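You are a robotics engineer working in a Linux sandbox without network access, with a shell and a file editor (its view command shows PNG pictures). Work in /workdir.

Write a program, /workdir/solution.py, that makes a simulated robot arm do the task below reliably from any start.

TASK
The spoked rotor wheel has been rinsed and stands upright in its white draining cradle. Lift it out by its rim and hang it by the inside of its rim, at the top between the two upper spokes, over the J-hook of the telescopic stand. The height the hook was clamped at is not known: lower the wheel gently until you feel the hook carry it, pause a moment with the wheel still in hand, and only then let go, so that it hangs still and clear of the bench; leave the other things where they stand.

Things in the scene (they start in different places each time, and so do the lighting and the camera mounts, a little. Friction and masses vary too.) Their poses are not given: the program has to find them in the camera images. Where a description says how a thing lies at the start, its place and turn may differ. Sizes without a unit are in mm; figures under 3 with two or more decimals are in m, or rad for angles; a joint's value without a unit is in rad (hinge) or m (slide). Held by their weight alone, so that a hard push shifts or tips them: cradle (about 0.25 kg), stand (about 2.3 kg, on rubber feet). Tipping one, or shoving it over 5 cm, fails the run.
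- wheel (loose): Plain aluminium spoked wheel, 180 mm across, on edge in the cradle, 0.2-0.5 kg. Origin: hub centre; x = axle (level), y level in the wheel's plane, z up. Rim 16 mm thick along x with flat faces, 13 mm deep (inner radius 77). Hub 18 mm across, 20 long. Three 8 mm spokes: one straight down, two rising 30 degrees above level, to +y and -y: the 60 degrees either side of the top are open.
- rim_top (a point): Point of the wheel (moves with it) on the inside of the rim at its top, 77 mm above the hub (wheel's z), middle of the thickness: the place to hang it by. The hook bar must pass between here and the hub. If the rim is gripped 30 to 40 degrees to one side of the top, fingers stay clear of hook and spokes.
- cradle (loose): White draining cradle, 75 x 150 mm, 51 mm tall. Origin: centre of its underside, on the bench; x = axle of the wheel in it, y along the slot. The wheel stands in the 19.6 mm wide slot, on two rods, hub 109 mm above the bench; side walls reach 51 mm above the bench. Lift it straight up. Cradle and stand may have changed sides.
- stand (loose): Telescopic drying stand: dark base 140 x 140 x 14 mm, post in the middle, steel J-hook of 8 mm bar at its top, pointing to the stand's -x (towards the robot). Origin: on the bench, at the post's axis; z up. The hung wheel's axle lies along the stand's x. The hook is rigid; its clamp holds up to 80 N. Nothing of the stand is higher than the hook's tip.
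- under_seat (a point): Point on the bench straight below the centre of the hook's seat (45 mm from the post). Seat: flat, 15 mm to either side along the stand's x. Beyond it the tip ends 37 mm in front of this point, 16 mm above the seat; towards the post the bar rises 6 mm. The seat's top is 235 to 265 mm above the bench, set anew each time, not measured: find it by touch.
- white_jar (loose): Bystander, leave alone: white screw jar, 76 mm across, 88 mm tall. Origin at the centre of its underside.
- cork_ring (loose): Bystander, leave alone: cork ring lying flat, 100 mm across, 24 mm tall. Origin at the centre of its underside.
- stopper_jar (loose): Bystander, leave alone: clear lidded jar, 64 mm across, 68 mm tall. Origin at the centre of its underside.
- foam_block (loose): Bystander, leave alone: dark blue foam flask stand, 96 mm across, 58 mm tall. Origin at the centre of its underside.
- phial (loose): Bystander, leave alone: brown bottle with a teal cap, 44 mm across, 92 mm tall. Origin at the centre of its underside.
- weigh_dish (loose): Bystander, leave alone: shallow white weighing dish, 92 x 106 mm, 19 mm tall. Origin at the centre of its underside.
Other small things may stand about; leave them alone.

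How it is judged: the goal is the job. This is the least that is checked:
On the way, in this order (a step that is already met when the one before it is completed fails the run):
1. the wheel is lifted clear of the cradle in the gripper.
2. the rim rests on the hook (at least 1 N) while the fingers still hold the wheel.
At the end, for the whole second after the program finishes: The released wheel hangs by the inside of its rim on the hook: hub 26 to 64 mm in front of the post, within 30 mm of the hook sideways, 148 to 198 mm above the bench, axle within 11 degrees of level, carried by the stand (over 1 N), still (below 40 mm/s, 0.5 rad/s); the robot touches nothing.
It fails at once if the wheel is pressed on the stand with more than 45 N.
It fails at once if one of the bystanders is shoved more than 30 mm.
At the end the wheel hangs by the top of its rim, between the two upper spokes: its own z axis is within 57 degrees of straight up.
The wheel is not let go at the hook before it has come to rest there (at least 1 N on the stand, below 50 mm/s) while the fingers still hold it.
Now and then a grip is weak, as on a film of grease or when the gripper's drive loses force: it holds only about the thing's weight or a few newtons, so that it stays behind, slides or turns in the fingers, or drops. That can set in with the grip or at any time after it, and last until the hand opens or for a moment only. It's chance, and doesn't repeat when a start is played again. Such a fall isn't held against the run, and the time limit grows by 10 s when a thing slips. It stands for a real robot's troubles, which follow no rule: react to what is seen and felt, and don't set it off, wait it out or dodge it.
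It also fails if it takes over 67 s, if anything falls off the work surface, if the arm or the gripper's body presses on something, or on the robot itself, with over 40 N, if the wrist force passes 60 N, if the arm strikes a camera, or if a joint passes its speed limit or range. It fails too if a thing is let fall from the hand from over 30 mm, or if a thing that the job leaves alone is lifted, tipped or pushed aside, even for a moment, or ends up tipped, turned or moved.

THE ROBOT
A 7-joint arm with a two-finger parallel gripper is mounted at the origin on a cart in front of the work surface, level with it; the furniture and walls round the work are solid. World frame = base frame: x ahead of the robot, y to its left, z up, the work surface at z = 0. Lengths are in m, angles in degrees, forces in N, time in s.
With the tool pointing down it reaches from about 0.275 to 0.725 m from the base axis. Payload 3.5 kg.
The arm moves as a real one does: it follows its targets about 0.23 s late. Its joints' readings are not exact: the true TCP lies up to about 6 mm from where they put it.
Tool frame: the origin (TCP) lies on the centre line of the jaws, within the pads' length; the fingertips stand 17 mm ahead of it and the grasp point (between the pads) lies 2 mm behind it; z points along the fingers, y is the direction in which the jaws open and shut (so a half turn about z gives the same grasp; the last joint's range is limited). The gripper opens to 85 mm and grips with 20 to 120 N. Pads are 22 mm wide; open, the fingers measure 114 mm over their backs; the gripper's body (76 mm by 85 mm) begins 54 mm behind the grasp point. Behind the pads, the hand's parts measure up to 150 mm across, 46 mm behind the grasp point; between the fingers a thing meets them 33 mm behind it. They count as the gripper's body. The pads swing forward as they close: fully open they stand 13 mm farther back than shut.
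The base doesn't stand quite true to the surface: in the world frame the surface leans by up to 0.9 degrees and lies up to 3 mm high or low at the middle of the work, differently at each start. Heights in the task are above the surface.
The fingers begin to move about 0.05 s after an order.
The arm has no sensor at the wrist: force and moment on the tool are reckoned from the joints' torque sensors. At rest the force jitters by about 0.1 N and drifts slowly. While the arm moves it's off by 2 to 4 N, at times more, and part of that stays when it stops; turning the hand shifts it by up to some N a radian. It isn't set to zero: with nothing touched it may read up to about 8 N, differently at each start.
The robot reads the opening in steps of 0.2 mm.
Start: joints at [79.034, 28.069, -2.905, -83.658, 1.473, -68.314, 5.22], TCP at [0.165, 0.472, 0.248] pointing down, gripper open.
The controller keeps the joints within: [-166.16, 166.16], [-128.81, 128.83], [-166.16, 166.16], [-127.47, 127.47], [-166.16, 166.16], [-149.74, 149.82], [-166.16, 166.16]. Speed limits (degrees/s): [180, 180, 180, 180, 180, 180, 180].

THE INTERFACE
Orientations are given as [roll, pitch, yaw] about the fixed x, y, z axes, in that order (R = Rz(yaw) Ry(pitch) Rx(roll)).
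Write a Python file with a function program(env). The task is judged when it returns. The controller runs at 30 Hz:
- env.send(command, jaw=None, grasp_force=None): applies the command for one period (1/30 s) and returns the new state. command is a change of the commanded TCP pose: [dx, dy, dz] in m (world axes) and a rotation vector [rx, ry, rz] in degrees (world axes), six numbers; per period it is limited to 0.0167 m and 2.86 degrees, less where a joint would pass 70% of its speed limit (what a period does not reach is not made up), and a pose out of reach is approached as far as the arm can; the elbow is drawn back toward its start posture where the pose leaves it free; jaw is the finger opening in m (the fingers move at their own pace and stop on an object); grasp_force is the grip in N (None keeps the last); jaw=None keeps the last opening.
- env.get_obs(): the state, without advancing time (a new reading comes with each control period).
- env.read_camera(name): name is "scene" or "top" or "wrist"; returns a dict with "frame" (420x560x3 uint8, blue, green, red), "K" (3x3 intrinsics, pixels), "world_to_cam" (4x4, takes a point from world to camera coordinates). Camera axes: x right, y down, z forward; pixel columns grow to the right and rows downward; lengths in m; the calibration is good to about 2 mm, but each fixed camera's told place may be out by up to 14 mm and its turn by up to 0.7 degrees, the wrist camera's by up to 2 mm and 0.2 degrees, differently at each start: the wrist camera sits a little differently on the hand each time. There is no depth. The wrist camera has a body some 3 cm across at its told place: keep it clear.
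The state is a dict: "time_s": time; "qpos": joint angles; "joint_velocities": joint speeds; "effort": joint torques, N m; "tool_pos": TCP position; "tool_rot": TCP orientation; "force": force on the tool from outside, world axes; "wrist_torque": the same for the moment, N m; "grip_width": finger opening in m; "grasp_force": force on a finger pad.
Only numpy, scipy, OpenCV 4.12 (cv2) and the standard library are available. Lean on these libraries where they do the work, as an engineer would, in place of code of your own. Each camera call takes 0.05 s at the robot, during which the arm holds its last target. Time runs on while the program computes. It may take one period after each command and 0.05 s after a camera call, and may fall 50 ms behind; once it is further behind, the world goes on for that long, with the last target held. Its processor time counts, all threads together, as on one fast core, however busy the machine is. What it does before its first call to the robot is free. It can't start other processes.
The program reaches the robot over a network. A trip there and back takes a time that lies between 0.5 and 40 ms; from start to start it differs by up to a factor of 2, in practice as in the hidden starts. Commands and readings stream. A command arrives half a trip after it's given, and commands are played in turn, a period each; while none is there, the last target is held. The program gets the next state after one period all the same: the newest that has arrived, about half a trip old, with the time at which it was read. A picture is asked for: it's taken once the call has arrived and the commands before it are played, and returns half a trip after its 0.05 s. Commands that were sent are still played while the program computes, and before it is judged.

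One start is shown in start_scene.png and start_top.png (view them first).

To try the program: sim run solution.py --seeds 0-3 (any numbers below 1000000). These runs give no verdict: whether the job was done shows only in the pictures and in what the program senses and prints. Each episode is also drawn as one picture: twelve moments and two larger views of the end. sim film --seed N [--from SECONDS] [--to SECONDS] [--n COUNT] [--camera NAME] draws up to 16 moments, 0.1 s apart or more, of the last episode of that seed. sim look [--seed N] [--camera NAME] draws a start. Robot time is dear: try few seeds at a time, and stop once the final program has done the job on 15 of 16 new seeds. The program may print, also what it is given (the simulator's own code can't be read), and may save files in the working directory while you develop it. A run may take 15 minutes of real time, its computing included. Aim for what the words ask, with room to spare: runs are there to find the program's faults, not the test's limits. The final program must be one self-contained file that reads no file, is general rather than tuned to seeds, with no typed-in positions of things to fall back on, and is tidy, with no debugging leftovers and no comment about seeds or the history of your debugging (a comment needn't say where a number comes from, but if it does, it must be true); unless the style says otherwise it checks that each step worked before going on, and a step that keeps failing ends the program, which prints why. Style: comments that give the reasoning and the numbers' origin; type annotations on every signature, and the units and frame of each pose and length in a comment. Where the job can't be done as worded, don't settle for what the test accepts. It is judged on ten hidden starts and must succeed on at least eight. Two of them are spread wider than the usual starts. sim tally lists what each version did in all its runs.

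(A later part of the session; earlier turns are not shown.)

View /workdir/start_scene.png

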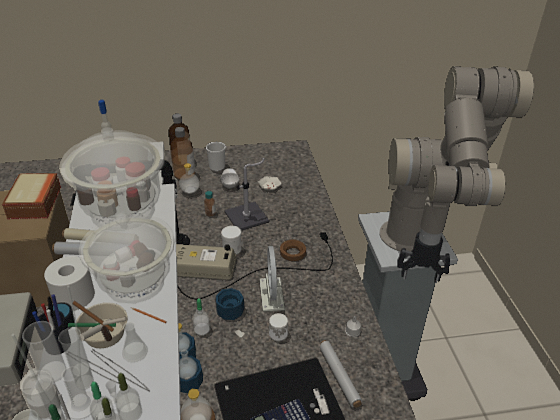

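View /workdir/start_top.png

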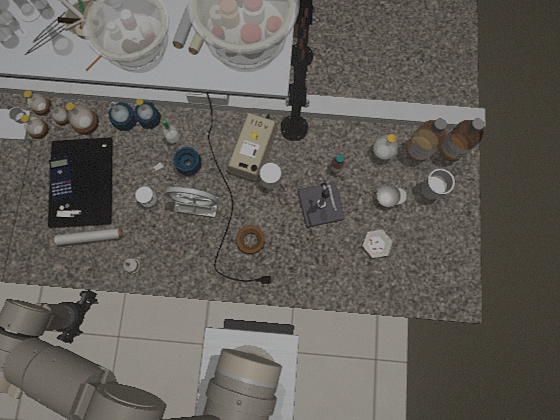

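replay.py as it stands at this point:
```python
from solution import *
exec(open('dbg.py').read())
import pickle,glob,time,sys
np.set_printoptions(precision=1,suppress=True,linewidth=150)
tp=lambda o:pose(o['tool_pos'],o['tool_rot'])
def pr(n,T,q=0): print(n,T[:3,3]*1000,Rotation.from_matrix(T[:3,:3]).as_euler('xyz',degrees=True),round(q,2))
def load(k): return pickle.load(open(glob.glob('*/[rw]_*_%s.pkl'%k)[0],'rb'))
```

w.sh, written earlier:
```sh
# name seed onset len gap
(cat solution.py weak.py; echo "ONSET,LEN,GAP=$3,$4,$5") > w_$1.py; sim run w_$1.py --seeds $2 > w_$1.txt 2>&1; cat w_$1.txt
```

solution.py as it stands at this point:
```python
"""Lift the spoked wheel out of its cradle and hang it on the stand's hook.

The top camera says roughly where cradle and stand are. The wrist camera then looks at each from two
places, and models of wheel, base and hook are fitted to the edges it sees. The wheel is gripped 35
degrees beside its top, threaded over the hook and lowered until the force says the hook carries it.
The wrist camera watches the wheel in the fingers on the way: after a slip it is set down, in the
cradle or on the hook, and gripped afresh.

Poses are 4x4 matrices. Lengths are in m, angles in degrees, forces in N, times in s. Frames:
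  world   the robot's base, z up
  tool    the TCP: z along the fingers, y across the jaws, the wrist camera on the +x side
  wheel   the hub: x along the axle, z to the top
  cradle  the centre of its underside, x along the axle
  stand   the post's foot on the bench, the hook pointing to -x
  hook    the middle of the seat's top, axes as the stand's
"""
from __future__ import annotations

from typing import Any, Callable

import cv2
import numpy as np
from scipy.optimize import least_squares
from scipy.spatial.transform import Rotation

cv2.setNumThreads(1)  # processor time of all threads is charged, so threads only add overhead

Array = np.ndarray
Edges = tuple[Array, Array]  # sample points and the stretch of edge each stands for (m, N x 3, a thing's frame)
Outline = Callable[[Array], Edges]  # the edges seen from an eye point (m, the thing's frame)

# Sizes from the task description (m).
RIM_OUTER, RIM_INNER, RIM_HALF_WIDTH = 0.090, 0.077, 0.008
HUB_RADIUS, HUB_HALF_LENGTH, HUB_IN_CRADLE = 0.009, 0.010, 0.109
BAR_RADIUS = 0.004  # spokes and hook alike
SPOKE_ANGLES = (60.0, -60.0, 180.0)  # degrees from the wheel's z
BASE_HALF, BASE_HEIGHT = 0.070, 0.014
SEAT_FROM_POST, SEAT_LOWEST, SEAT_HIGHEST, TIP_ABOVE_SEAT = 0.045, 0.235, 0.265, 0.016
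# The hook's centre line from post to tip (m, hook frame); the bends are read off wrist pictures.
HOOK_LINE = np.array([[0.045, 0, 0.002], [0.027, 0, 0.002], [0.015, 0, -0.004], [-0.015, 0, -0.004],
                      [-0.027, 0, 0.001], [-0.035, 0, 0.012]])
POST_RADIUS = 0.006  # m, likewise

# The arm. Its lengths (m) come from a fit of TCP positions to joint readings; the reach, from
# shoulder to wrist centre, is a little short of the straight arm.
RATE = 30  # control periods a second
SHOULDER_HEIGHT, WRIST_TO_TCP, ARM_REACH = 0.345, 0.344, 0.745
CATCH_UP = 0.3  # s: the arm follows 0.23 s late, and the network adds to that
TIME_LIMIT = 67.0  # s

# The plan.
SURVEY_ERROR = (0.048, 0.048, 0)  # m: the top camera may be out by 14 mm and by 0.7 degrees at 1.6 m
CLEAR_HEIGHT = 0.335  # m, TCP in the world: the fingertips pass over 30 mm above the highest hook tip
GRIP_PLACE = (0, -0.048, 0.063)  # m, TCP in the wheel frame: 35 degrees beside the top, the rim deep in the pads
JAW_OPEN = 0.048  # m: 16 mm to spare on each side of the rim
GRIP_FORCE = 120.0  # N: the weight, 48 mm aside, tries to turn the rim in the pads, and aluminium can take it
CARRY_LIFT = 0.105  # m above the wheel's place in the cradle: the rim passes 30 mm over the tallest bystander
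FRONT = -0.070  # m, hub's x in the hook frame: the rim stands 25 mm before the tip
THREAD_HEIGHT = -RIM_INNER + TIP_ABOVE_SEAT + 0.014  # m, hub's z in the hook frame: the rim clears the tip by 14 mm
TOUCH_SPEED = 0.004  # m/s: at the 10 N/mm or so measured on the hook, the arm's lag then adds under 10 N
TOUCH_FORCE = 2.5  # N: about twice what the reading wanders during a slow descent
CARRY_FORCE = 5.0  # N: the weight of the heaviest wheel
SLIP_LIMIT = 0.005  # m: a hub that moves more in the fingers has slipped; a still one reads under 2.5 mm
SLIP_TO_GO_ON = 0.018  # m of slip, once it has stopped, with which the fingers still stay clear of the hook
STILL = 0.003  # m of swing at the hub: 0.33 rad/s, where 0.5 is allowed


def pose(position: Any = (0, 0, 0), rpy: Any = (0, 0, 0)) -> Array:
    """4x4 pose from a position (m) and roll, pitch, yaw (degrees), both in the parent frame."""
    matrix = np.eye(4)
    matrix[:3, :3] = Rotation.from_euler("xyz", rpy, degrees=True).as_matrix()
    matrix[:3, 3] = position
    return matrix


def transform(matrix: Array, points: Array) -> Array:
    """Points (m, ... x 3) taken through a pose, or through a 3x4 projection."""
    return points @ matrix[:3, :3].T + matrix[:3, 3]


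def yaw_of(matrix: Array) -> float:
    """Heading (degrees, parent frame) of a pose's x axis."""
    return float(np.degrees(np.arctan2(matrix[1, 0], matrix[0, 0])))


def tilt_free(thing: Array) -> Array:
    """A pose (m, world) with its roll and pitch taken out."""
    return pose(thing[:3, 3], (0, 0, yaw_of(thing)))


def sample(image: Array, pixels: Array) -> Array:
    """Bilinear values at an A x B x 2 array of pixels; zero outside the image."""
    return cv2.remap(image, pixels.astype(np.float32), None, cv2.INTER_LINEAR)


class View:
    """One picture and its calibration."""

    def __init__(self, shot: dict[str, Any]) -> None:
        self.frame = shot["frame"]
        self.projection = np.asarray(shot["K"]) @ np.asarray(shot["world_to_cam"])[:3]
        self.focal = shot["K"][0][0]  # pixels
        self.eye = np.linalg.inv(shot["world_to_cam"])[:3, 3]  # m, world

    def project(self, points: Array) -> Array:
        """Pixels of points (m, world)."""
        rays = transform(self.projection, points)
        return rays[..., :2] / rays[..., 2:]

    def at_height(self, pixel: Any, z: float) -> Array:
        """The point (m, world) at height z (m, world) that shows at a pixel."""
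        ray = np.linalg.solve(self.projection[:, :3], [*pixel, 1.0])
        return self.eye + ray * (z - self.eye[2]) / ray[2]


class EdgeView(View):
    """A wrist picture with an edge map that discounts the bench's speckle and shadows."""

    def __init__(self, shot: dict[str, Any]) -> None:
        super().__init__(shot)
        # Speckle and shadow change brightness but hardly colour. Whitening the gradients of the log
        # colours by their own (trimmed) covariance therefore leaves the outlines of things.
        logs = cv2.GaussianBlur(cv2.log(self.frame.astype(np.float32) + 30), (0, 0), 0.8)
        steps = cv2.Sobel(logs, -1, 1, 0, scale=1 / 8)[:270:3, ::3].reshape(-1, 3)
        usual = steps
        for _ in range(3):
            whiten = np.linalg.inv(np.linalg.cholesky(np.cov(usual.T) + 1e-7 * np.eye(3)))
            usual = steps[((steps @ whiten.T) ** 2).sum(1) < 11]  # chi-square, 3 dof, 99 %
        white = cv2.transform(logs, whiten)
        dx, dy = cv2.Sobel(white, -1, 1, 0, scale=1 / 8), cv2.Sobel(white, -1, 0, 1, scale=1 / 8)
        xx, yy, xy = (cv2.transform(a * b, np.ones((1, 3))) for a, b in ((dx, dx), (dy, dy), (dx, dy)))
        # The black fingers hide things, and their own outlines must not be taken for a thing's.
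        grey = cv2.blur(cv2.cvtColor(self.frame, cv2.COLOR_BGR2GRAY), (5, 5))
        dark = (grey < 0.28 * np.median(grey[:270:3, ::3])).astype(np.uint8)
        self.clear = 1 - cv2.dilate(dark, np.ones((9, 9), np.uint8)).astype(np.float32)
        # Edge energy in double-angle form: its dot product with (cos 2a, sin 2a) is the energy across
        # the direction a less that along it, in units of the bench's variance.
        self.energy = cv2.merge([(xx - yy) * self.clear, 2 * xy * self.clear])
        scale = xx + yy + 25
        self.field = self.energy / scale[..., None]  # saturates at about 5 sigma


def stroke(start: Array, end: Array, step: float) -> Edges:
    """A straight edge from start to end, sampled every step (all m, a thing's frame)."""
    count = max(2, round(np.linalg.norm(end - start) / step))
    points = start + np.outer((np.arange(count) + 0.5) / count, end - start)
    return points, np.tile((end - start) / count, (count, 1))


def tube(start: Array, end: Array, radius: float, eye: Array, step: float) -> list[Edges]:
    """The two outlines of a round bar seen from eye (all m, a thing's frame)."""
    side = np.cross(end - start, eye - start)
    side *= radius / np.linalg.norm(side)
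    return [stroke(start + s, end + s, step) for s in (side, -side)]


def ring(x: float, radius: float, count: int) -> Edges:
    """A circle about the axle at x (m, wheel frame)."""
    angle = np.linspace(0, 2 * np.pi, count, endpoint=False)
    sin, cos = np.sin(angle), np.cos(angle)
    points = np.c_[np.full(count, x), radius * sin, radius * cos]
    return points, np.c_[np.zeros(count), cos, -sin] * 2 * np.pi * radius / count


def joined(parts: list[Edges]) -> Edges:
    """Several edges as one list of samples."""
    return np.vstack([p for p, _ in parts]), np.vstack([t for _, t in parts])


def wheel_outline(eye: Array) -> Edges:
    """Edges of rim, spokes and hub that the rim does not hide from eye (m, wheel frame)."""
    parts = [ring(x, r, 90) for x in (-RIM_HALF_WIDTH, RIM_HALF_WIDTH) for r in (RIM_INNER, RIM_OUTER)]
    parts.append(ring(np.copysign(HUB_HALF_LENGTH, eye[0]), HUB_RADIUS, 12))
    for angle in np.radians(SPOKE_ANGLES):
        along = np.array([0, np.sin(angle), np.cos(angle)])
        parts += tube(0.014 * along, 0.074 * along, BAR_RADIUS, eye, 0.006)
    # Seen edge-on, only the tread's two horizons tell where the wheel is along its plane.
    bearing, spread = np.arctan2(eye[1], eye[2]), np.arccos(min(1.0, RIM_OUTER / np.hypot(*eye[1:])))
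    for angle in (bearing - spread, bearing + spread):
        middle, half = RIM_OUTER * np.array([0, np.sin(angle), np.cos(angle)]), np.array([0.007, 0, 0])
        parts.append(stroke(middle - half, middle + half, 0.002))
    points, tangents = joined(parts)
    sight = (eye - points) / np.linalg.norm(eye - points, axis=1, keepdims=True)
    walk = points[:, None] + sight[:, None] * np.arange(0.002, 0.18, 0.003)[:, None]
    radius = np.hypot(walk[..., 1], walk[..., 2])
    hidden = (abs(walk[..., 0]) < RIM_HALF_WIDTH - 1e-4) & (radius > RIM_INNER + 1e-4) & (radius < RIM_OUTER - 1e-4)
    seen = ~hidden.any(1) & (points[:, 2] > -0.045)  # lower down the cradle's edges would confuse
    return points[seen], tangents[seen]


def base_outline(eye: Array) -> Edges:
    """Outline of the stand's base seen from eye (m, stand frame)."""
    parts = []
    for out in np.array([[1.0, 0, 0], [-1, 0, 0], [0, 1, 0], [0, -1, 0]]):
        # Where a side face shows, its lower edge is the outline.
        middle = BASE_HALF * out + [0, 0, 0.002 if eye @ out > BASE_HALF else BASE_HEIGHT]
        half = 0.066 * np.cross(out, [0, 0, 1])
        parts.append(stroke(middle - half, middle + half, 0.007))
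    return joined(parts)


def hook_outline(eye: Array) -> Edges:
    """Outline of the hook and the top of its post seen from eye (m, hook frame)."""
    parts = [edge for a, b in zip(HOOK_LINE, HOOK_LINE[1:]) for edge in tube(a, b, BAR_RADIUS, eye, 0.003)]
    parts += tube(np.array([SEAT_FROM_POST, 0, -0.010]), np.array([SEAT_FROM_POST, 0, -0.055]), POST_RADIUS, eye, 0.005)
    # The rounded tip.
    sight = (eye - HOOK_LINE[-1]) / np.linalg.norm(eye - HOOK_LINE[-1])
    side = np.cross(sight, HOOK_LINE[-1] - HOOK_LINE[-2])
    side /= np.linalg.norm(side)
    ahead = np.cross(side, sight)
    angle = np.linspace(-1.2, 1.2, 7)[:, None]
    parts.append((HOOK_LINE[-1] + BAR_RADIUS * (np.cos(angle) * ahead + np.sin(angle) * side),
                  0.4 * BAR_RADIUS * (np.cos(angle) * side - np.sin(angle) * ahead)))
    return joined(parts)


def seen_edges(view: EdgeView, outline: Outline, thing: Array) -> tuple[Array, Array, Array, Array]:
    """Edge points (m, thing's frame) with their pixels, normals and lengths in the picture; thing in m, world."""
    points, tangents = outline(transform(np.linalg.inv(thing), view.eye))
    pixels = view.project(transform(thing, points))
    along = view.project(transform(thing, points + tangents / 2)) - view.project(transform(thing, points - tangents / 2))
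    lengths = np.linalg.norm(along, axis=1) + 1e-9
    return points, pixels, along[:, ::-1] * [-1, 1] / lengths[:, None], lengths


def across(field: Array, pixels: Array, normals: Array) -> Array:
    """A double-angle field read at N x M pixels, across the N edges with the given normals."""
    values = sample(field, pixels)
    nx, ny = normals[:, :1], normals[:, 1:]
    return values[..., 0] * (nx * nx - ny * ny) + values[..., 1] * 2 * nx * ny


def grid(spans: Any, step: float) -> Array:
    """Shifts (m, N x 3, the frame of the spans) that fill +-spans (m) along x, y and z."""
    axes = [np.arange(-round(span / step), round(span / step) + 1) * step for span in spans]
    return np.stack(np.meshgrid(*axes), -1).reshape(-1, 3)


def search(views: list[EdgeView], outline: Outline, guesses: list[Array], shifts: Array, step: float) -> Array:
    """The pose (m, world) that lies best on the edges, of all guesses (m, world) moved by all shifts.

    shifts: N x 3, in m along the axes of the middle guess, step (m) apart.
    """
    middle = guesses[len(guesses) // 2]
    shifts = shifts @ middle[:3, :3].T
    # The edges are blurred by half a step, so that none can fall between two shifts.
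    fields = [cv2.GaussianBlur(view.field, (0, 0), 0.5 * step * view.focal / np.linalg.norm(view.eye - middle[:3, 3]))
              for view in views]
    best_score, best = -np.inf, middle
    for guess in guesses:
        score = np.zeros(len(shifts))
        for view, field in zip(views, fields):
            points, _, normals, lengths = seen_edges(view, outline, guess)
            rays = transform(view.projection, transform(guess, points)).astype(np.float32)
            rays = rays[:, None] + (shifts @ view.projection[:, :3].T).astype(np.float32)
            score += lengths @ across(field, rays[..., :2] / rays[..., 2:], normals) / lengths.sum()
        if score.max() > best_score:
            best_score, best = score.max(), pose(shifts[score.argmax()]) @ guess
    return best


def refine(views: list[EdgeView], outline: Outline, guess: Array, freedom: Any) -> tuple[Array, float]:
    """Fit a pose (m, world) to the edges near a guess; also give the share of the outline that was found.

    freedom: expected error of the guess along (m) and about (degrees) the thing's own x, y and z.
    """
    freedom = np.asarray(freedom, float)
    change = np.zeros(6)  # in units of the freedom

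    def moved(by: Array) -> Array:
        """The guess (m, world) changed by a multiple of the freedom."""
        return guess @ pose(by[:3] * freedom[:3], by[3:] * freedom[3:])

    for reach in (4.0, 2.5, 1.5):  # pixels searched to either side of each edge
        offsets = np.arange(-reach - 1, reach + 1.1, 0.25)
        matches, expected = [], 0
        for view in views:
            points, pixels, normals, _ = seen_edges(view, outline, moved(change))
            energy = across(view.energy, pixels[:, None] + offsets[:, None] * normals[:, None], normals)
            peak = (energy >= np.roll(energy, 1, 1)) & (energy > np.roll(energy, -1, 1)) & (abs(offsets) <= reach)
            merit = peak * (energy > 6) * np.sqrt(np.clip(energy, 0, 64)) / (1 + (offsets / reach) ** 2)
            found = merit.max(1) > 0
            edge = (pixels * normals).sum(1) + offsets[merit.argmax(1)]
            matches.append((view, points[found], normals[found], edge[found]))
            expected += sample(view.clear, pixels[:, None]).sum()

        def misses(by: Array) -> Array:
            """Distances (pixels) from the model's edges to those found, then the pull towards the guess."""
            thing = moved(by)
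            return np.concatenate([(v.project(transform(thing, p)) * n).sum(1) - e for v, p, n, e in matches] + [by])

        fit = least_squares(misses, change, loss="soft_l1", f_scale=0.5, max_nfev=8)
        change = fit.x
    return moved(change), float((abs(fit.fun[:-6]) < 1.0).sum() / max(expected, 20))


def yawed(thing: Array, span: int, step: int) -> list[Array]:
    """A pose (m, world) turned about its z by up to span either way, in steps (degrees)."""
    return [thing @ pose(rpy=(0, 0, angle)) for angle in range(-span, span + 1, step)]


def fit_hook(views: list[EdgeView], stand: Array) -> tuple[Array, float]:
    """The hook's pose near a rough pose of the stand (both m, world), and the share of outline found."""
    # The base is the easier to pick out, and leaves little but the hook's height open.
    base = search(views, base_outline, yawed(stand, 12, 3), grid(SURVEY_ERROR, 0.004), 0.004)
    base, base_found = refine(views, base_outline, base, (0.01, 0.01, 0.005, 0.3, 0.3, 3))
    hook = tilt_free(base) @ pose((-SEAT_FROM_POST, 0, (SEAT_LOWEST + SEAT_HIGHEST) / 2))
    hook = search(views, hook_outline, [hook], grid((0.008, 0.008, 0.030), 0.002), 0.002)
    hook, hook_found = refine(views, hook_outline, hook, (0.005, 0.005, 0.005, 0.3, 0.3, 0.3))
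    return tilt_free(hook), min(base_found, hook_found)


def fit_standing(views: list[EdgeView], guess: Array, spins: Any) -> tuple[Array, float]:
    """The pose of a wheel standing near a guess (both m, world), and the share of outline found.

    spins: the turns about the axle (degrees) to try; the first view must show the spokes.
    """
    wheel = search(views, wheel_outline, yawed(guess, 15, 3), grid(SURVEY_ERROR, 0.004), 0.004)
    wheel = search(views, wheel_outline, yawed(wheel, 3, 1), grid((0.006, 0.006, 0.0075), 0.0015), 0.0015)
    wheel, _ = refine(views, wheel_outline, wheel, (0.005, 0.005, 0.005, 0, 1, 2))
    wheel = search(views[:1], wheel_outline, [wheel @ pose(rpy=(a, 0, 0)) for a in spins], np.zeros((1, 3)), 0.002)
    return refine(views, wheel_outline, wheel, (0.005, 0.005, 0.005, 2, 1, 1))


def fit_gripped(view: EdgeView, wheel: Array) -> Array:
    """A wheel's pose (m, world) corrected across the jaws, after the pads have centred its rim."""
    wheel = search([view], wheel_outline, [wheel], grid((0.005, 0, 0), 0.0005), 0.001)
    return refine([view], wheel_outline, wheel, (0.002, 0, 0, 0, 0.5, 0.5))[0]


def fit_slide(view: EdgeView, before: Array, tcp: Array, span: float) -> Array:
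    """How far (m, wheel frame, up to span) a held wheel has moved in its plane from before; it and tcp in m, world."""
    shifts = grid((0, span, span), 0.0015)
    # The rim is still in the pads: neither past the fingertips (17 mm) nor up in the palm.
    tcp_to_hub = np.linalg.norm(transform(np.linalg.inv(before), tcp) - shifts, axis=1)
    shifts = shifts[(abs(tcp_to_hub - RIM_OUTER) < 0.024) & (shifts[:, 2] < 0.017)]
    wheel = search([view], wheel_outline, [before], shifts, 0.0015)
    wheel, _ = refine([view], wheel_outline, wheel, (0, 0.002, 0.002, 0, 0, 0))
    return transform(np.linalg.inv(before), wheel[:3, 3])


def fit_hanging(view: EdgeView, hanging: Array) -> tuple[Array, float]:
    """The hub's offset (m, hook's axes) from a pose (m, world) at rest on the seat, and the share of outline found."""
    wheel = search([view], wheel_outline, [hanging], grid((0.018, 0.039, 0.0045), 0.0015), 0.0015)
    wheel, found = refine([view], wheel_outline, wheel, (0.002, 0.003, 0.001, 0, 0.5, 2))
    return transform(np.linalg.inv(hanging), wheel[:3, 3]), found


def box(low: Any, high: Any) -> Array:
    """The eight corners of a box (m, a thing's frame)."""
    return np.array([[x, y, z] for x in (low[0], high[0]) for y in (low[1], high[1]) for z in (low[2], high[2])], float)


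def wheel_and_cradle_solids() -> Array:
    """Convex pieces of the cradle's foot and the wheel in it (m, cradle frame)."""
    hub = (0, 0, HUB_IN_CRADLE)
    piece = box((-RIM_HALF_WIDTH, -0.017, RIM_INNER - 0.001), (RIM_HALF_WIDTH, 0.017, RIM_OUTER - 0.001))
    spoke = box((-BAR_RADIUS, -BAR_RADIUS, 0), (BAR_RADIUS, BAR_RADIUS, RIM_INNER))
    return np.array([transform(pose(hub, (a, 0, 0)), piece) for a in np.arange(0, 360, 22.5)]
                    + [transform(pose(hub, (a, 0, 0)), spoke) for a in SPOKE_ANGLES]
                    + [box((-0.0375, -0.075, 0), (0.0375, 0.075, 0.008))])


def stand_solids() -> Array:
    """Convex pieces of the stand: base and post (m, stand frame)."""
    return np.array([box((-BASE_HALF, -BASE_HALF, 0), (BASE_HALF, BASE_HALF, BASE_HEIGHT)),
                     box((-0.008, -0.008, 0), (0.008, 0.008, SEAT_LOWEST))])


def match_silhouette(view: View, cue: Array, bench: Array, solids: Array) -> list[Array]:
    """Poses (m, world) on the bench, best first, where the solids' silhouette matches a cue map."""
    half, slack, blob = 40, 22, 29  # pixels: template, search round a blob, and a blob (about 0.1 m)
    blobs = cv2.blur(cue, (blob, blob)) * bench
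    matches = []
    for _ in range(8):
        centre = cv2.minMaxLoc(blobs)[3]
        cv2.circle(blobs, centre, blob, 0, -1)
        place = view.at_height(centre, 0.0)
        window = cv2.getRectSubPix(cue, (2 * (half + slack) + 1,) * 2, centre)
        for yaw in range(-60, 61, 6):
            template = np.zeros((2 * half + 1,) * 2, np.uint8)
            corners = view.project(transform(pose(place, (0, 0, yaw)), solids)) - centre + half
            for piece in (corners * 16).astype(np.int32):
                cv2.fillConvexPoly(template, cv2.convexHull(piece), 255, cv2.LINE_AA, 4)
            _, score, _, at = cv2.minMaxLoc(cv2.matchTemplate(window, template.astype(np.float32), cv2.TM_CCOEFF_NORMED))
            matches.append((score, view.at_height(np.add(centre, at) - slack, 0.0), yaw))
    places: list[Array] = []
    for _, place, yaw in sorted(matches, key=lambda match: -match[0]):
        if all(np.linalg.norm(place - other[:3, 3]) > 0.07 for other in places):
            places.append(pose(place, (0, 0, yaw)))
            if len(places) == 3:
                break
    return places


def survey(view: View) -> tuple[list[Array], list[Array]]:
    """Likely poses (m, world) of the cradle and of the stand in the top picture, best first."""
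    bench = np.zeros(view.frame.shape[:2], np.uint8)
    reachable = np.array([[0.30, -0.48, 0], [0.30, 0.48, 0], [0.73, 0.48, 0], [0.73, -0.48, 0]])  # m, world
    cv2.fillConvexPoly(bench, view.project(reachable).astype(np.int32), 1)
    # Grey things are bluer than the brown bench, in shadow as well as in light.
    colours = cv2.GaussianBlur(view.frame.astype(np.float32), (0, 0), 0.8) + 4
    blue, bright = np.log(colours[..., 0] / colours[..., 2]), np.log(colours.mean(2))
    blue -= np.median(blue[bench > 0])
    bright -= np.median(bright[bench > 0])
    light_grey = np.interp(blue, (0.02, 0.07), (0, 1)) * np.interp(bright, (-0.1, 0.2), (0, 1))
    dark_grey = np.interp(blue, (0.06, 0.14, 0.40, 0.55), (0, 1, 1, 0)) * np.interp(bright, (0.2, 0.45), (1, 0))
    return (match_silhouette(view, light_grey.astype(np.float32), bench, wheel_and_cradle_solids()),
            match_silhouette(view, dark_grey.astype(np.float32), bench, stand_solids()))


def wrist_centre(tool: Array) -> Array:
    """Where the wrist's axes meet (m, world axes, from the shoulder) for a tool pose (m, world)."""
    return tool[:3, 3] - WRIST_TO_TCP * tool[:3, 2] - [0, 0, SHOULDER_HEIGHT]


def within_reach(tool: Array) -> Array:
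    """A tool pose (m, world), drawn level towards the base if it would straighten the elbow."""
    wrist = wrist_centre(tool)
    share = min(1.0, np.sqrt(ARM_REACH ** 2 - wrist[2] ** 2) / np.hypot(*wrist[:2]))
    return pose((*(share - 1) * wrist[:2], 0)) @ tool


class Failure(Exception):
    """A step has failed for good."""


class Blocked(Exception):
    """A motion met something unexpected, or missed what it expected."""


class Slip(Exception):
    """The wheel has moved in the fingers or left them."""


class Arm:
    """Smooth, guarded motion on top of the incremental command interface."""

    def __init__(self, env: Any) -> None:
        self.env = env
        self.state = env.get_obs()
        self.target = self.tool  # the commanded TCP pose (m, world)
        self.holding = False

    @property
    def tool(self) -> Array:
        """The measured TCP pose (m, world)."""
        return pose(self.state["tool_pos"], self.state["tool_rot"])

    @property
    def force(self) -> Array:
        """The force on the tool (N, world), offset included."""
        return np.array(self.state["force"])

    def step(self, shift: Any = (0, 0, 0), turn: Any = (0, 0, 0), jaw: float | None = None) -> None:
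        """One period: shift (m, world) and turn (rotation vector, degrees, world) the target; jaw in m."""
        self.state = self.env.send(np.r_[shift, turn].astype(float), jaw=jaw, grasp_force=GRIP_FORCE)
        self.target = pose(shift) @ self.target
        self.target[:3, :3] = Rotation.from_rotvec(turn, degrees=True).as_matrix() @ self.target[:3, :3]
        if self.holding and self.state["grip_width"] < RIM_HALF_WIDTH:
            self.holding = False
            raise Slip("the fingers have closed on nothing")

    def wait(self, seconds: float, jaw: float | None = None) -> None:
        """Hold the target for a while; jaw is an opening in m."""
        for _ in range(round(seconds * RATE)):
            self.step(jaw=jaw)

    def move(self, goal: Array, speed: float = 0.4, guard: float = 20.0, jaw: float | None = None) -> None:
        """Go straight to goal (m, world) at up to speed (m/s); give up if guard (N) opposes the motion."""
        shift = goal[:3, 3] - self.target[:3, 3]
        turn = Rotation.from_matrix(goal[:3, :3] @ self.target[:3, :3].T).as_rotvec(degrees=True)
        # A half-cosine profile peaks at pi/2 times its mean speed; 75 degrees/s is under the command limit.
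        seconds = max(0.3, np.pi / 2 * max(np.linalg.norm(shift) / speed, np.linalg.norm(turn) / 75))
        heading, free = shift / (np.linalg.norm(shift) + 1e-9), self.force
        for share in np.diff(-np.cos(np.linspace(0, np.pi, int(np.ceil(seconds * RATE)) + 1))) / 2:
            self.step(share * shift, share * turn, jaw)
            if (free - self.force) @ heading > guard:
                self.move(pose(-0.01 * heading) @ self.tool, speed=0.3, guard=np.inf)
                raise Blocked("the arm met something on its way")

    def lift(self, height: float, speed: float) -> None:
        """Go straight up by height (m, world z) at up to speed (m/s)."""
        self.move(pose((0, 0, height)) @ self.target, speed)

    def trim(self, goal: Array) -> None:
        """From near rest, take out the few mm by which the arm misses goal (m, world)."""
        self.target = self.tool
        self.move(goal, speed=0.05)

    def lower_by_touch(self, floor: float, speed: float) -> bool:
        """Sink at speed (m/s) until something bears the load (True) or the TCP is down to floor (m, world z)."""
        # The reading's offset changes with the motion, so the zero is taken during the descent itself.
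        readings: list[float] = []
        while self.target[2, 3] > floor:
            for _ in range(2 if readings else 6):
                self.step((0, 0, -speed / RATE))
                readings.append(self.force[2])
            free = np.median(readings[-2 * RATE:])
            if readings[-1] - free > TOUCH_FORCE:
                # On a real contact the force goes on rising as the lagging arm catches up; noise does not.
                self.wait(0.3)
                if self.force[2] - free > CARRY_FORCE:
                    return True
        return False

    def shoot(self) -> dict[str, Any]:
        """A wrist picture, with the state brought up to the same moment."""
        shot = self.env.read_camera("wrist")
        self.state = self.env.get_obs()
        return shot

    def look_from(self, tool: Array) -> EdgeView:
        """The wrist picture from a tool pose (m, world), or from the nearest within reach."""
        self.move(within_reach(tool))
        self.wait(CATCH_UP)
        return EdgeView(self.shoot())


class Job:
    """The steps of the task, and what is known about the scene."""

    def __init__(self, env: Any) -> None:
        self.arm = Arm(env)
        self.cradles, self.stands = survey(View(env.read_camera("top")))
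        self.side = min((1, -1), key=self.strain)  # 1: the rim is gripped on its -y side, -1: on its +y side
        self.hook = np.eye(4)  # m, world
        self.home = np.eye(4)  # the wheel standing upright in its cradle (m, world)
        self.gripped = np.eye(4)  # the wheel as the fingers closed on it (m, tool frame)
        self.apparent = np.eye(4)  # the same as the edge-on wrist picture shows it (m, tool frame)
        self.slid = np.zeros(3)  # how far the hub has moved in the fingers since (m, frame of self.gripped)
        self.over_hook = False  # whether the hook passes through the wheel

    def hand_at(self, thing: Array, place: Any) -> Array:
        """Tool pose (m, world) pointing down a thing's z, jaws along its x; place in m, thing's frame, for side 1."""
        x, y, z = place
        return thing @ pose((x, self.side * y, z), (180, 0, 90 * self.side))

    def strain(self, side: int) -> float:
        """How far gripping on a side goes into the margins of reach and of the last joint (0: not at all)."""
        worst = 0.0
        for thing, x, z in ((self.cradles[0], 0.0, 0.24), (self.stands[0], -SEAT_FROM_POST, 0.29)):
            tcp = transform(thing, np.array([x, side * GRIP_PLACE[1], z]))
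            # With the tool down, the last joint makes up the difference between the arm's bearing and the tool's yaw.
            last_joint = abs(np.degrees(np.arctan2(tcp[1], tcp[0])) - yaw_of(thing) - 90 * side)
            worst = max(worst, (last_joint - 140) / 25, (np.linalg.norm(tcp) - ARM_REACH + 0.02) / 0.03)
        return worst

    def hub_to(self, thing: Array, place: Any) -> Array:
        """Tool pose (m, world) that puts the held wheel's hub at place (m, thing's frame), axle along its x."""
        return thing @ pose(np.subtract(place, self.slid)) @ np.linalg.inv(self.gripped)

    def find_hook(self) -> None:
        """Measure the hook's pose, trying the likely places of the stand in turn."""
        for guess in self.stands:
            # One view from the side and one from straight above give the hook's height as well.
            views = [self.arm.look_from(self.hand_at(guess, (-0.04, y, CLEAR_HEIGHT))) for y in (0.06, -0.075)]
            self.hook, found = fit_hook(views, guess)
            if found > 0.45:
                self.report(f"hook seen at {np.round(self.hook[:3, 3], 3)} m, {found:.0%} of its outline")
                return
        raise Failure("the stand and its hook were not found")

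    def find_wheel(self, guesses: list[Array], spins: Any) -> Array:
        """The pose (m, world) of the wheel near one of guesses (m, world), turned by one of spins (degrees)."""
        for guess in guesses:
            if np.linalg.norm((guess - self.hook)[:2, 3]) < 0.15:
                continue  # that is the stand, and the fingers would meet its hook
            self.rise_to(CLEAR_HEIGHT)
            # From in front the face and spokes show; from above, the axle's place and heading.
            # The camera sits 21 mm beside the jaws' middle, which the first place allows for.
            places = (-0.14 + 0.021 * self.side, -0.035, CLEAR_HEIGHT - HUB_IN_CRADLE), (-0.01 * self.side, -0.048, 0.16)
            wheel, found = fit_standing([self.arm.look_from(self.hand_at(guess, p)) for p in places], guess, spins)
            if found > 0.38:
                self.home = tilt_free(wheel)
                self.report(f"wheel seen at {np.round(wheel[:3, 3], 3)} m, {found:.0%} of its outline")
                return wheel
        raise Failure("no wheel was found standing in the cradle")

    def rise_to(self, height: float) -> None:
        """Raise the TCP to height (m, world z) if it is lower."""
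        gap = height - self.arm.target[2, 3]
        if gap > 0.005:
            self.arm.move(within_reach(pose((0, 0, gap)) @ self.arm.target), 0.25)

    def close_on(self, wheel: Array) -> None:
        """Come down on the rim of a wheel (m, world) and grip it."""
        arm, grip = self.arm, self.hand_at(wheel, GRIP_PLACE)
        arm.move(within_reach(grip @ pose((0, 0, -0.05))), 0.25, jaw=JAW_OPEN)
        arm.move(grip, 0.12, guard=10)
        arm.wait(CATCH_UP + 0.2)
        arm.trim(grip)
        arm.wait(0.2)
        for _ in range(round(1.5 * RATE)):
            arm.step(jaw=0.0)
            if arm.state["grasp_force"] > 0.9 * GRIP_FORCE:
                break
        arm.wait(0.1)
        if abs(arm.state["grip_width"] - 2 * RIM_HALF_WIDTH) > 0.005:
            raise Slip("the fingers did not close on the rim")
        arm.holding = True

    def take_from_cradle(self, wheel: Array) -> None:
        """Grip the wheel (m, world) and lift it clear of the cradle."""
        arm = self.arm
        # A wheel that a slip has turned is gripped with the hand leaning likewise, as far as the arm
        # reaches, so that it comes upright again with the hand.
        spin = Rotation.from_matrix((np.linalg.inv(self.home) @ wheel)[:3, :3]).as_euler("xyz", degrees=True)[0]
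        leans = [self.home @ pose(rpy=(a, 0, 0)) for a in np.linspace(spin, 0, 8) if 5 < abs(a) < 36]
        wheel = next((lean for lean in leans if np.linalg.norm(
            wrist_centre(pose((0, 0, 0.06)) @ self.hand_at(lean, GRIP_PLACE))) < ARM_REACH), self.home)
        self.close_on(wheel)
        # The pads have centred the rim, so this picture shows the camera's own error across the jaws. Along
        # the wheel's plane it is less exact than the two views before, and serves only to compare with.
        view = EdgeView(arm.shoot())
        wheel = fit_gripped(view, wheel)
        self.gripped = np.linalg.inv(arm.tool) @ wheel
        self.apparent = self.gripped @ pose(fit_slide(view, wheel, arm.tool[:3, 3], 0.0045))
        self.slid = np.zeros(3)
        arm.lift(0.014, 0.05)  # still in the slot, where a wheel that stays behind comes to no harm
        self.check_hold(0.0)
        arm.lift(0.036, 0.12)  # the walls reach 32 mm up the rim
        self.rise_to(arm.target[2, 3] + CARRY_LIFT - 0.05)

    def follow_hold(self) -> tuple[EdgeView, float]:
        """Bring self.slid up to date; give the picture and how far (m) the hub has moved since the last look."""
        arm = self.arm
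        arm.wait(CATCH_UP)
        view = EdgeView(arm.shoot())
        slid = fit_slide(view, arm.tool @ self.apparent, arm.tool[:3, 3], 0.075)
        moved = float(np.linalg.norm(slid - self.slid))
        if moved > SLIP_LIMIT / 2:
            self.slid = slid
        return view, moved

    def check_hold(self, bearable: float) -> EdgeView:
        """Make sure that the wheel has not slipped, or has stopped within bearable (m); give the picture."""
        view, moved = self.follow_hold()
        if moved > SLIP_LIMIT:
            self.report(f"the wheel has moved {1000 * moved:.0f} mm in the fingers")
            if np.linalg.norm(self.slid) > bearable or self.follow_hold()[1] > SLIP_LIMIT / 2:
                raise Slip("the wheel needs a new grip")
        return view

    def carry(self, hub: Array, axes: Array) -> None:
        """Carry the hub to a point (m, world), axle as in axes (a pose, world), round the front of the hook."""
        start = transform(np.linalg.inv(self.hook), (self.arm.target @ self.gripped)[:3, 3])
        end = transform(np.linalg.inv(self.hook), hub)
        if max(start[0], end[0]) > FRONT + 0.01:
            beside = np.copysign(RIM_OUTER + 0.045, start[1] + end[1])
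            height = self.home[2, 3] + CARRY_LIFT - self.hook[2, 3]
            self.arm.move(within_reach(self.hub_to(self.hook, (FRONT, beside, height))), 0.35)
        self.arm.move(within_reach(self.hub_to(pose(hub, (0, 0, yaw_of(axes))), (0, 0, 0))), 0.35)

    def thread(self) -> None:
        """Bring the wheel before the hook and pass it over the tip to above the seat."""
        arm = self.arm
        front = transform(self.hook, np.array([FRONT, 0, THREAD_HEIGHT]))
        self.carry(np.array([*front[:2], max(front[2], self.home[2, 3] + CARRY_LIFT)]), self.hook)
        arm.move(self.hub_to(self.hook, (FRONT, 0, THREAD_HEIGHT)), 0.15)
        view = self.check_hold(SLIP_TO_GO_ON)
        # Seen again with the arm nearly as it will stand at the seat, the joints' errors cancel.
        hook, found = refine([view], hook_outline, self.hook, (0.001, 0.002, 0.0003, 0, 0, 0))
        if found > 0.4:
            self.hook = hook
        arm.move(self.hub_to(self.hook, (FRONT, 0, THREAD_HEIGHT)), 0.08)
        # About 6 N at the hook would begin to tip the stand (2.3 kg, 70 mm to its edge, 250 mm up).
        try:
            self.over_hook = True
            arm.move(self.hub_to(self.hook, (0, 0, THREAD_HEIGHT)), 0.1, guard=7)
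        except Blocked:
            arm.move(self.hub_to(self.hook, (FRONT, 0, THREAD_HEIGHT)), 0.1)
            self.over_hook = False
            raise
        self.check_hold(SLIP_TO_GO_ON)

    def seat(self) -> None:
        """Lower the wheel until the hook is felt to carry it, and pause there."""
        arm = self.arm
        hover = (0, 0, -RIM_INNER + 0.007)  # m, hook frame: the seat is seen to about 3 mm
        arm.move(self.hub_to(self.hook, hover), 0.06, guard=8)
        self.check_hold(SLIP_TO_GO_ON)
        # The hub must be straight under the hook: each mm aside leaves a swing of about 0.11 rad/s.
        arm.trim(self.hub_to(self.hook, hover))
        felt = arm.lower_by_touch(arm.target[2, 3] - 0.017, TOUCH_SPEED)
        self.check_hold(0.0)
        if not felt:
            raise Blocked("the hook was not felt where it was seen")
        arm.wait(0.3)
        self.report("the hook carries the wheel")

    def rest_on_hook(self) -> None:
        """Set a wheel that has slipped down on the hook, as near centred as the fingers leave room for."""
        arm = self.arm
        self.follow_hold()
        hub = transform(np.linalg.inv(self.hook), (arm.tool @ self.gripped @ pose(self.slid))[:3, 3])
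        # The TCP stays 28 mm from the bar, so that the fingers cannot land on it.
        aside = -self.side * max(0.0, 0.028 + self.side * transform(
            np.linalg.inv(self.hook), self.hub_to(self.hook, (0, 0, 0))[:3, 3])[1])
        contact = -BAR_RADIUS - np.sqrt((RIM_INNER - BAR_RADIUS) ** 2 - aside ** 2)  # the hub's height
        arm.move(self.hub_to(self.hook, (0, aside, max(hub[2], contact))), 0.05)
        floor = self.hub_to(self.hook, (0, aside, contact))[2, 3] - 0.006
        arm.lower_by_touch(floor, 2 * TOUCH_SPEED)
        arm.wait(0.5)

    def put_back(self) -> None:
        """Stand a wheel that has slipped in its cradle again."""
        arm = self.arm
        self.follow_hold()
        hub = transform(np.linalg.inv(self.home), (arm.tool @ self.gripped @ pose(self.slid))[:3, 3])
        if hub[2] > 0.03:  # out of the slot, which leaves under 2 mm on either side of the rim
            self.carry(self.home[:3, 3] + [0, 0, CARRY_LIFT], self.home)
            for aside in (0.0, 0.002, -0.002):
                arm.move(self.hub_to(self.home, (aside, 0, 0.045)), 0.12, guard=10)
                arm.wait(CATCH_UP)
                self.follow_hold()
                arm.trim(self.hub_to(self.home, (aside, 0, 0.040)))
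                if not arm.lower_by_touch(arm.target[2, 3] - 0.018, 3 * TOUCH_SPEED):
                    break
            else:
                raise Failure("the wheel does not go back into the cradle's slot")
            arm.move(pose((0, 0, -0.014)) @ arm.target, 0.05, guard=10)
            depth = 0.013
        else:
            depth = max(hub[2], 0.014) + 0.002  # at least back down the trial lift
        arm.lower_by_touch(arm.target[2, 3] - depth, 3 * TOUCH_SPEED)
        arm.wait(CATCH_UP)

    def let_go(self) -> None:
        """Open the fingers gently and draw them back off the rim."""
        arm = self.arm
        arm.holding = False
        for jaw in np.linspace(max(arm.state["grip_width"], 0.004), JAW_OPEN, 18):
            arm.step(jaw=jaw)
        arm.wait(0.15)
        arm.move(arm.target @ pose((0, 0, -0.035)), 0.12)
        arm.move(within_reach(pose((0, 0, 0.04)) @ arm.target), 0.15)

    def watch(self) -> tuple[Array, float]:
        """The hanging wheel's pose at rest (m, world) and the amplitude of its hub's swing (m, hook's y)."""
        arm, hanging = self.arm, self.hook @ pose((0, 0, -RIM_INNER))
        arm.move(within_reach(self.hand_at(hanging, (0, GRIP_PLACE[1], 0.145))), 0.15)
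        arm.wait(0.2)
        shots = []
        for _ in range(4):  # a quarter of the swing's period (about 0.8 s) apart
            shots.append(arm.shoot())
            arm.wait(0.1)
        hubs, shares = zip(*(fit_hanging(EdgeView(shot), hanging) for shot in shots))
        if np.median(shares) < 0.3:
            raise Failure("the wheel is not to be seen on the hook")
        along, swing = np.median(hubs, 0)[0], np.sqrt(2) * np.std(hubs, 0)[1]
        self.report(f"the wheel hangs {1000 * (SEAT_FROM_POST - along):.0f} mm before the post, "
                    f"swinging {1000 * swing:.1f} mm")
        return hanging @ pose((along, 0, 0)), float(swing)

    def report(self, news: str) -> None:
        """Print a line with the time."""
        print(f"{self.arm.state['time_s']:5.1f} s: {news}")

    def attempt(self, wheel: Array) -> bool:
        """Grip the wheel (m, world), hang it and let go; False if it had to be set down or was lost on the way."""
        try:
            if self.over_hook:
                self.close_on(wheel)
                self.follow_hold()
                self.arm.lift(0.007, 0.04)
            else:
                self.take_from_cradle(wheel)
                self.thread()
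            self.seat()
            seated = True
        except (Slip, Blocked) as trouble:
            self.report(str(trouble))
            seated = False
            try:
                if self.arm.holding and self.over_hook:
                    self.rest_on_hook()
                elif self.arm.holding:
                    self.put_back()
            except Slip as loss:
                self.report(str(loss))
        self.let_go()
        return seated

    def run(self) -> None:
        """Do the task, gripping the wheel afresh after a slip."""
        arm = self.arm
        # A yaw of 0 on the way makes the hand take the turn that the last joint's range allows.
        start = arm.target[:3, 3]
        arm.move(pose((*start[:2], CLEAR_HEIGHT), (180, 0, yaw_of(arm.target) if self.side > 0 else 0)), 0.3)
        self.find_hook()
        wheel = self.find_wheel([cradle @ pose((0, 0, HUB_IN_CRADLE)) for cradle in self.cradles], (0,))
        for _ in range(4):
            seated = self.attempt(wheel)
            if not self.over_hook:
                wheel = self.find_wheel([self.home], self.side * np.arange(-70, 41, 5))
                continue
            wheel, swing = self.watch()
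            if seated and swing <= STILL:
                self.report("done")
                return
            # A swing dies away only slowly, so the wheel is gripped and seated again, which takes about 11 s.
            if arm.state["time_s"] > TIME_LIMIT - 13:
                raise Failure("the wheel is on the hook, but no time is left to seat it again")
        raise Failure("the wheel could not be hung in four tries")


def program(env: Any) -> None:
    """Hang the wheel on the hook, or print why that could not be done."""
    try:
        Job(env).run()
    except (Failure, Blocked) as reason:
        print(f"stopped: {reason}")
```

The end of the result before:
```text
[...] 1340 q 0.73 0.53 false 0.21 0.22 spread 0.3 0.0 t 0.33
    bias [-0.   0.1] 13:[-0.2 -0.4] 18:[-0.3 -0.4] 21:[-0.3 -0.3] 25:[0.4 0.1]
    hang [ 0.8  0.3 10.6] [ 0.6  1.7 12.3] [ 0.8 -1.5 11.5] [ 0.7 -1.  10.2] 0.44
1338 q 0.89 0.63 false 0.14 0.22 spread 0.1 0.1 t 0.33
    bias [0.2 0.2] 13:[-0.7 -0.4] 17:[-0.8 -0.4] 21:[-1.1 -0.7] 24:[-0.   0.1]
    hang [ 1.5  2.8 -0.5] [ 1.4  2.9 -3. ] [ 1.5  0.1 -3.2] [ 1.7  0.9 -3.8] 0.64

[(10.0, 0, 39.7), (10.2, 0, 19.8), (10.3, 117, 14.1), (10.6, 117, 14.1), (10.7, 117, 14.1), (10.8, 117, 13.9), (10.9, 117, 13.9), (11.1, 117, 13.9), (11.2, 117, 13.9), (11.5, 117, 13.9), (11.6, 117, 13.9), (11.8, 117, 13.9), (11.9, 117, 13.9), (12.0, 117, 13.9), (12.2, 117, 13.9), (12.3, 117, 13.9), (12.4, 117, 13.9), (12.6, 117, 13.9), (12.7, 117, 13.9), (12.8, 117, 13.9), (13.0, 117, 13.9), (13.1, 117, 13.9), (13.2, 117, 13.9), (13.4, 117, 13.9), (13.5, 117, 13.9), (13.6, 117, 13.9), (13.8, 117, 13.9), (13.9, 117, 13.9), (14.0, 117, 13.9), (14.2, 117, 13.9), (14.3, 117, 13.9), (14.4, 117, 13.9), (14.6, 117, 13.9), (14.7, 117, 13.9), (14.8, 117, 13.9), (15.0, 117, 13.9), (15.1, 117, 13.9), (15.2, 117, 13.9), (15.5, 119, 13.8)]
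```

```bash
cd /workdir; cat > v2.py <<'E'
from replay import *
import solution as M
from multiprocessing import Pool
F=sorted(glob.glob('d/r_*.pkl'))
def one(a):
    co,ci,ch=a
    src=open('solution.py').read().replace("for r in (RIM_INNER, RIM_OUTER)]","for r in (RIM_INNER+%g, RIM_OUTER-%g)]"%(ci,co)).replace("middle, half = RIM_OUTER *","middle, half = (RIM_OUTER-%g) *"%ch).replace("middle + half, 0.002))","middle + half, 0.001))").replace("(abs(walk[..., 0]) < RIM_HALF_WIDTH - 1e-4) & (radius > RIM_INNER + 1e-4) & (radius < RIM_OUTER - 1e-4)","(abs(walk[..., 0]) < RIM_HALF_WIDTH - 1e-4) & (radius > RIM_INNER + 1e-4+%g) & (radius < RIM_OUTER - 1e-4-%g)"%(ci,max(co,ch)))
    G={};exec(src,G);Q=[];B=[];N=[];Hn=[];X=[]
    for f in F:
        S=pickle.load(open(f,'rb'))['shots'];c,s=survey(View(S[0][1]));V=[EdgeView(x[1]) for x in S[1:5]]
        H,qh=fit_hook(V[:2],s[0]);W,qw=G['fit_standing'](V[2:],c[0]@pose((0,0,.109)),(0,));Q.append(qw)
        v=EdgeView(S[5][1]);T=tp(S[5][2]);w=G['fit_gripped'](v,tilt_free(W));b=G['fit_slide'](v,w,T[:3,3],.0045);A=np.linalg.inv(T)@w@pose(b);B.append(b[1:]*1e3)
        for x in S[6:-4]:
            T=tp(x[2]);N.append(G['fit_slide'](EdgeView(x[1]),T@A,T[:3,3],.075)[1:]*1000)
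        Hn.append([G['fit_hanging'](EdgeView(x[1]),H@pose((0,0,-.077)))[0]*1e3 for x in S[-4:]])
    Hn=np.array(Hn)
    return f"{a} q {np.mean(Q):.3f} bias {np.mean(B,0)} sd {np.std(B,0)} noise {np.mean(N,0)} {np.std(N,0)} max {np.linalg.norm(N,axis=1).max():.1f} hang {Hn.mean((0,1))} {Hn.std(1).mean(0)}"
with Pool(4) as p: print('\n'.join(p.map(one,[(0,0,0),(.0005,0,0),(.001,0,0),(.001,.0005,0),(.0005,0,.0003),(.001,0,.0003),(.001,.001,.0003),(.0015,.0005,.0003)])))
E
export OMP_NUM_THREADS=1 OPENBLAS_NUM_THREADS=1; python3 v2.py
```

```text
(0, 0, 0) q 0.649 bias [-1.5 -1.5] sd [0.5 0.4] noise [ 0.1 -0.4] [0.9 0.8] max 3.7 hang [ 1.4  0.3 -0.6] [0.1 0.6 0.8]
(0.0005, 0, 0) q 0.693 bias [-1.3 -1.3] sd [0.6 0.6] noise [ 0.2 -0.3] [1.  0.8] max 3.5 hang [ 1.5  0.4 -0.7] [0.1 0.6 0.4]
(0.001, 0, 0) q 0.718 bias [-0.9 -1.3] sd [0.9 0.8] noise [-0.3 -0.4] [1.1 0.7] max 3.3 hang [ 1.5  0.5 -0.4] [0.  0.5 0.3]
(0.001, 0.0005, 0) q 0.737 bias [-0.7 -0.9] sd [0.9 0.7] noise [-0.5 -0.5] [1.  0.8] max 3.3 hang [ 1.5  0.5 -0.4] [0.  0.5 0.3]
(0.0005, 0, 0.0003) q 0.698 bias [-1.  -0.9] sd [0.8 0.9] noise [ 0.  -0.4] [0.9 0.7] max 3.5 hang [ 1.4  0.5 -0.1] [0.1 0.6 0.6]
(0.001, 0, 0.0003) q 0.731 bias [-1.1 -1.3] sd [0.9 0.7] noise [ 0.2 -0.3] [1.1 0.8] max 3.5 hang [1.4 0.5 0.1] [0.  0.6 0.5]
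(0.001, 0.001, 0.0003) q 0.756 bias [-0.5 -1.2] sd [1.1 0.9] noise [-0.5 -0.4] [1.2 0.8] max 3.3 hang [ 1.5  0.5 -0.1] [0.1 0.7 0.5]
(0.0015, 0.0005, 0.0003) q 0.754 bias [-0.3 -1. ] sd [0.9 0.7] noise [-0.9 -0.3] [1. 1.] max 4.6 hang [ 1.5  0.6 -0.1] [0.1 0.5 0.5]
```

```bash
cd /workdir; python3 - <<'E'
def rep(s,a,b):
    assert s.count(a)==1,(s.count(a),a); return s.replace(a,b)
v=open('vis.py').read()
v=rep(v,"POST_RADIUS = 0.006  # m, likewise\n","POST_RADIUS = 0.006  # m, likewise\nEDGE_BREAK = 0.0008  # m by which the rim's corners show inside its nominal radii, fitted to wrist pictures\n")
v=rep(v,"    parts = [ring(x, r, 90) for x in (-RIM_HALF_WIDTH, RIM_HALF_WIDTH) for r in (RIM_INNER, RIM_OUTER)]","    inner, outer = RIM_INNER + EDGE_BREAK, RIM_OUTER - EDGE_BREAK\n    parts = [ring(x, r, 90) for x in (-RIM_HALF_WIDTH, RIM_HALF_WIDTH) for r in (inner, outer)]")
v=rep(v,"(radius > RIM_INNER + 1e-4) & (radius < RIM_OUTER - 1e-4)","(radius > inner + 1e-4) & (radius < outer - 1e-4)")
v=rep(v,"middle + half, 0.002))","middle + half, 0.001))")
v=rep(v,"SLIP_LIMIT = 0.005  # m: a hub that moves more in the fingers has slipped; a still one reads under 2.5 mm\n","SLIP_NOISE = 0.003  # m: a hub that is still in the fingers seldom seems to move more\nSLIP_LIMIT = 0.005  # m: a hub that moves more has slipped\n")
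open('vis.py','w').write(v)
s=open('act.py').read()
s=rep(s,'''        if moved > SLIP_LIMIT / 2:
            self.slid = slid
''','''        self.slid = slid if np.linalg.norm(slid) > SLIP_NOISE else np.zeros(3)
''')
s=rep(s,"self.follow_hold()[1] > SLIP_LIMIT / 2","self.follow_hold()[1] > SLIP_LIMIT")
s=rep(s,"        arm.move(within_reach(self.hand_at(hanging, (0, GRIP_PLACE[1], 0.145))), 0.15)","        arm.move(within_reach(self.hand_at(hanging, (0, -0.035, 0.155))), 0.15)  # both ends of the rim in view")
s=rep(s,'''        aside = -self.side * max(0.0, 0.028 + self.side * transform(
            np.linalg.inv(self.hook), self.hub_to(self.hook, (0, 0, 0))[:3, 3])[1])
''','''        tcp_beside_hub = -self.side * (GRIP_PLACE[1] * self.side - self.slid[1])
        aside = -self.side * max(0.0, 0.028 - tcp_beside_hub)
''')
s=s.replace("-self.side * (GRIP_PLACE[1] * self.side - self.slid[1])","self.side * self.slid[1] - GRIP_PLACE[1]")
s=rep(s,'''        hub = transform(np.linalg.inv(self.hook), (arm.tool @ self.gripped @ pose(self.slid))[:3, 3])
''','')
s=rep(s,"max(hub[2], contact)","max(self.hub_in(self.hook)[2], contact)")
s=rep(s,'''        hub = transform(np.linalg.inv(self.home), (arm.tool @ self.gripped @ pose(self.slid))[:3, 3])
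        if hub[2] > 0.03:''','''        height = self.hub_in(self.home)[2]
        if height > 0.03:''')
s=rep(s,"max(hub[2], 0.014)","max(height, 0.014)")
s=rep(s,'''        start = transform(np.linalg.inv(self.hook), (self.arm.target @ self.gripped)[:3, 3])
        end = transform(np.linalg.inv(self.hook), hub)
''','''        start, end = self.hub_in(self.hook), transform(np.linalg.inv(self.hook), hub)
''')
s=rep(s,'''    def hub_to(''','''    def hub_in(self, thing: Array) -> Array:
        """Where the held wheel's hub is (m, the frame of thing, a pose in the world)."""
        return transform(np.linalg.inv(thing) @ self.arm.tool @ self.gripped, self.slid)

    def hub_to(''')
open('act.py','w').write(s)
E
cat head.py vis.py coarse.py act.py > solution.py
sh w.sh D 7 7.6 0.4 0.01587 & sh w.sh E 10 2.6 99 0.01583 & sh w.sh C 8 6.9 99 0.01585 & sh w.sh G 11 3.5 0.3 0.0158 & wait
```

```text
seed 10: ran (26.1 s, 1.32 s of it while the program computed)
  peaks (forces smoothed over 0.04 s; joint_speed as a share of its limit): {'wrist_N': 23.27, 'joint_speed': 0.45}
  printed:
    /workdir/d/w_1799224336821_1987.pkl
      5.5 s: hook seen at [0.508 0.283 0.251] m, 86% of its outline
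      9.4 s: wheel seen at [ 0.663 -0.292  0.111] m, 81% of its outline
       weak at 14.2333
     17.4 s: the wheel has moved 37 mm in the fingers
     17.4 s: the wheel needs a new grip
    stopped: the arm met something on its way
    [(13.9, 117.0), (15.6, 19.5), (15.9, 7.7), (15.9, 7.4), (15.9, 7.2), (15.9, 7.1), (15.9, 6.9), (15.9, 6.8), (15.9, 6.8), (15.9, 6.8), (15.9, 6.8), (15.9, 6.8), (15.9, 6.8), (15.9, 6.8), (15.9, 6.8), (15.9, 6.8), (15.9, 6.8), (15.9, 6.8), (15.9, 6.8), (15.9, 6.8)]
seed 10 drawn, picture: /workdir/pics/film_37_10.png
1 run
seed 11: ran (26.85 s, 2.38 s of it while the program computed)
  peaks (forces smoothed over 0.04 s; joint_speed as a share of its limit): {'wrist_N': 11.46, 'joint_speed': 0.45}
  printed:
    /workdir/d/w_1799224336821_1979.pkl
      5.2 s: hook seen at [ 0.516 -0.129  0.247] m, 88% of its outline
      8.4 s: wheel seen at [0.533 0.328 0.104] m, 80% of its outline
       weak at 14.325
     22.2 s: the hook carries the wheel
     25.0 s: the wheel hangs 43 mm before the post, swinging 1.2 mm
     25.0 s: done
    [(14.1, 117.2), (15.8, 15.3), (15.8, 10.0), (15.8, 10.0), (15.8, 10.0)]
seed 11 drawn, picture: /workdir/pics/film_36_11.png
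1 run
seed 7: ran (27.67 s, 2.43 s of it while the program computed)
  peaks (forces smoothed over 0.04 s; joint_speed as a share of its limit): {'wrist_N': 8.75, 'joint_speed': 0.47}
  printed:
    /workdir/d/w_1799224337005_1977.pkl
      5.2 s: hook seen at [ 0.437 -0.212  0.248] m, 84% of its outline
      8.8 s: wheel seen at [0.547 0.23  0.115] m, 68% of its outline
       weak at 18.675
     19.1 s: the wheel has moved 12 mm in the fingers
     22.9 s: the hook carries the wheel
     25.7 s: the wheel hangs 44 mm before the post, swinging 1.1 mm
     25.7 s: done
    [(14.1, 117.2), (15.8, 17.4), (15.9, 6.3), (15.9, 6.1), (15.9, 6.4), (15.9, 6.5)]
seed 7 drawn, picture: /workdir/pics/film_35_7.png
1 run
seed 8: ran (38.49 s, 3.28 s of it while the program computed)
  peaks (forces smoothed over 0.04 s; joint_speed as a share of its limit): {'wrist_N': 6.85, 'joint_speed': 0.38}
  printed:
    /workdir/d/w_1799224336906_1986.pkl
      5.2 s: hook seen at [ 0.515 -0.172  0.252] m, 81% of its outline
      8.9 s: wheel seen at [0.595 0.318 0.108] m, 78% of its outline
       weak at 18.1
     18.4 s: the wheel has moved 15 mm in the fingers
     18.9 s: the wheel needs a new grip
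     25.6 s: the wheel hangs 45 mm before the post, swinging 4.4 mm
     33.7 s: the hook carries the wheel
     36.5 s: the wheel hangs 44 mm before the post, swinging 1.6 mm
     36.5 s: done
    [(14.1, 117.4), (15.8, 18.1), (15.9, 7.4), (15.9, 7.1), (15.9, 8.6), (15.9, 6.5), (15.9, 6.5), (15.9, 6.4), (15.9, 6.5), (15.9, 6.6), (15.9, 6.6), (15.9, 6.6), (15.9, 6.6), (15.9, 6.6), (15.9, 6.6), (15.9, 6.6), (15.9, 6.5), (15.9, 6.5), (15.9, 6.4), (15.9, 6.4)]
seed 8 drawn, picture: /workdir/pics/film_38_8.png
1 run
```

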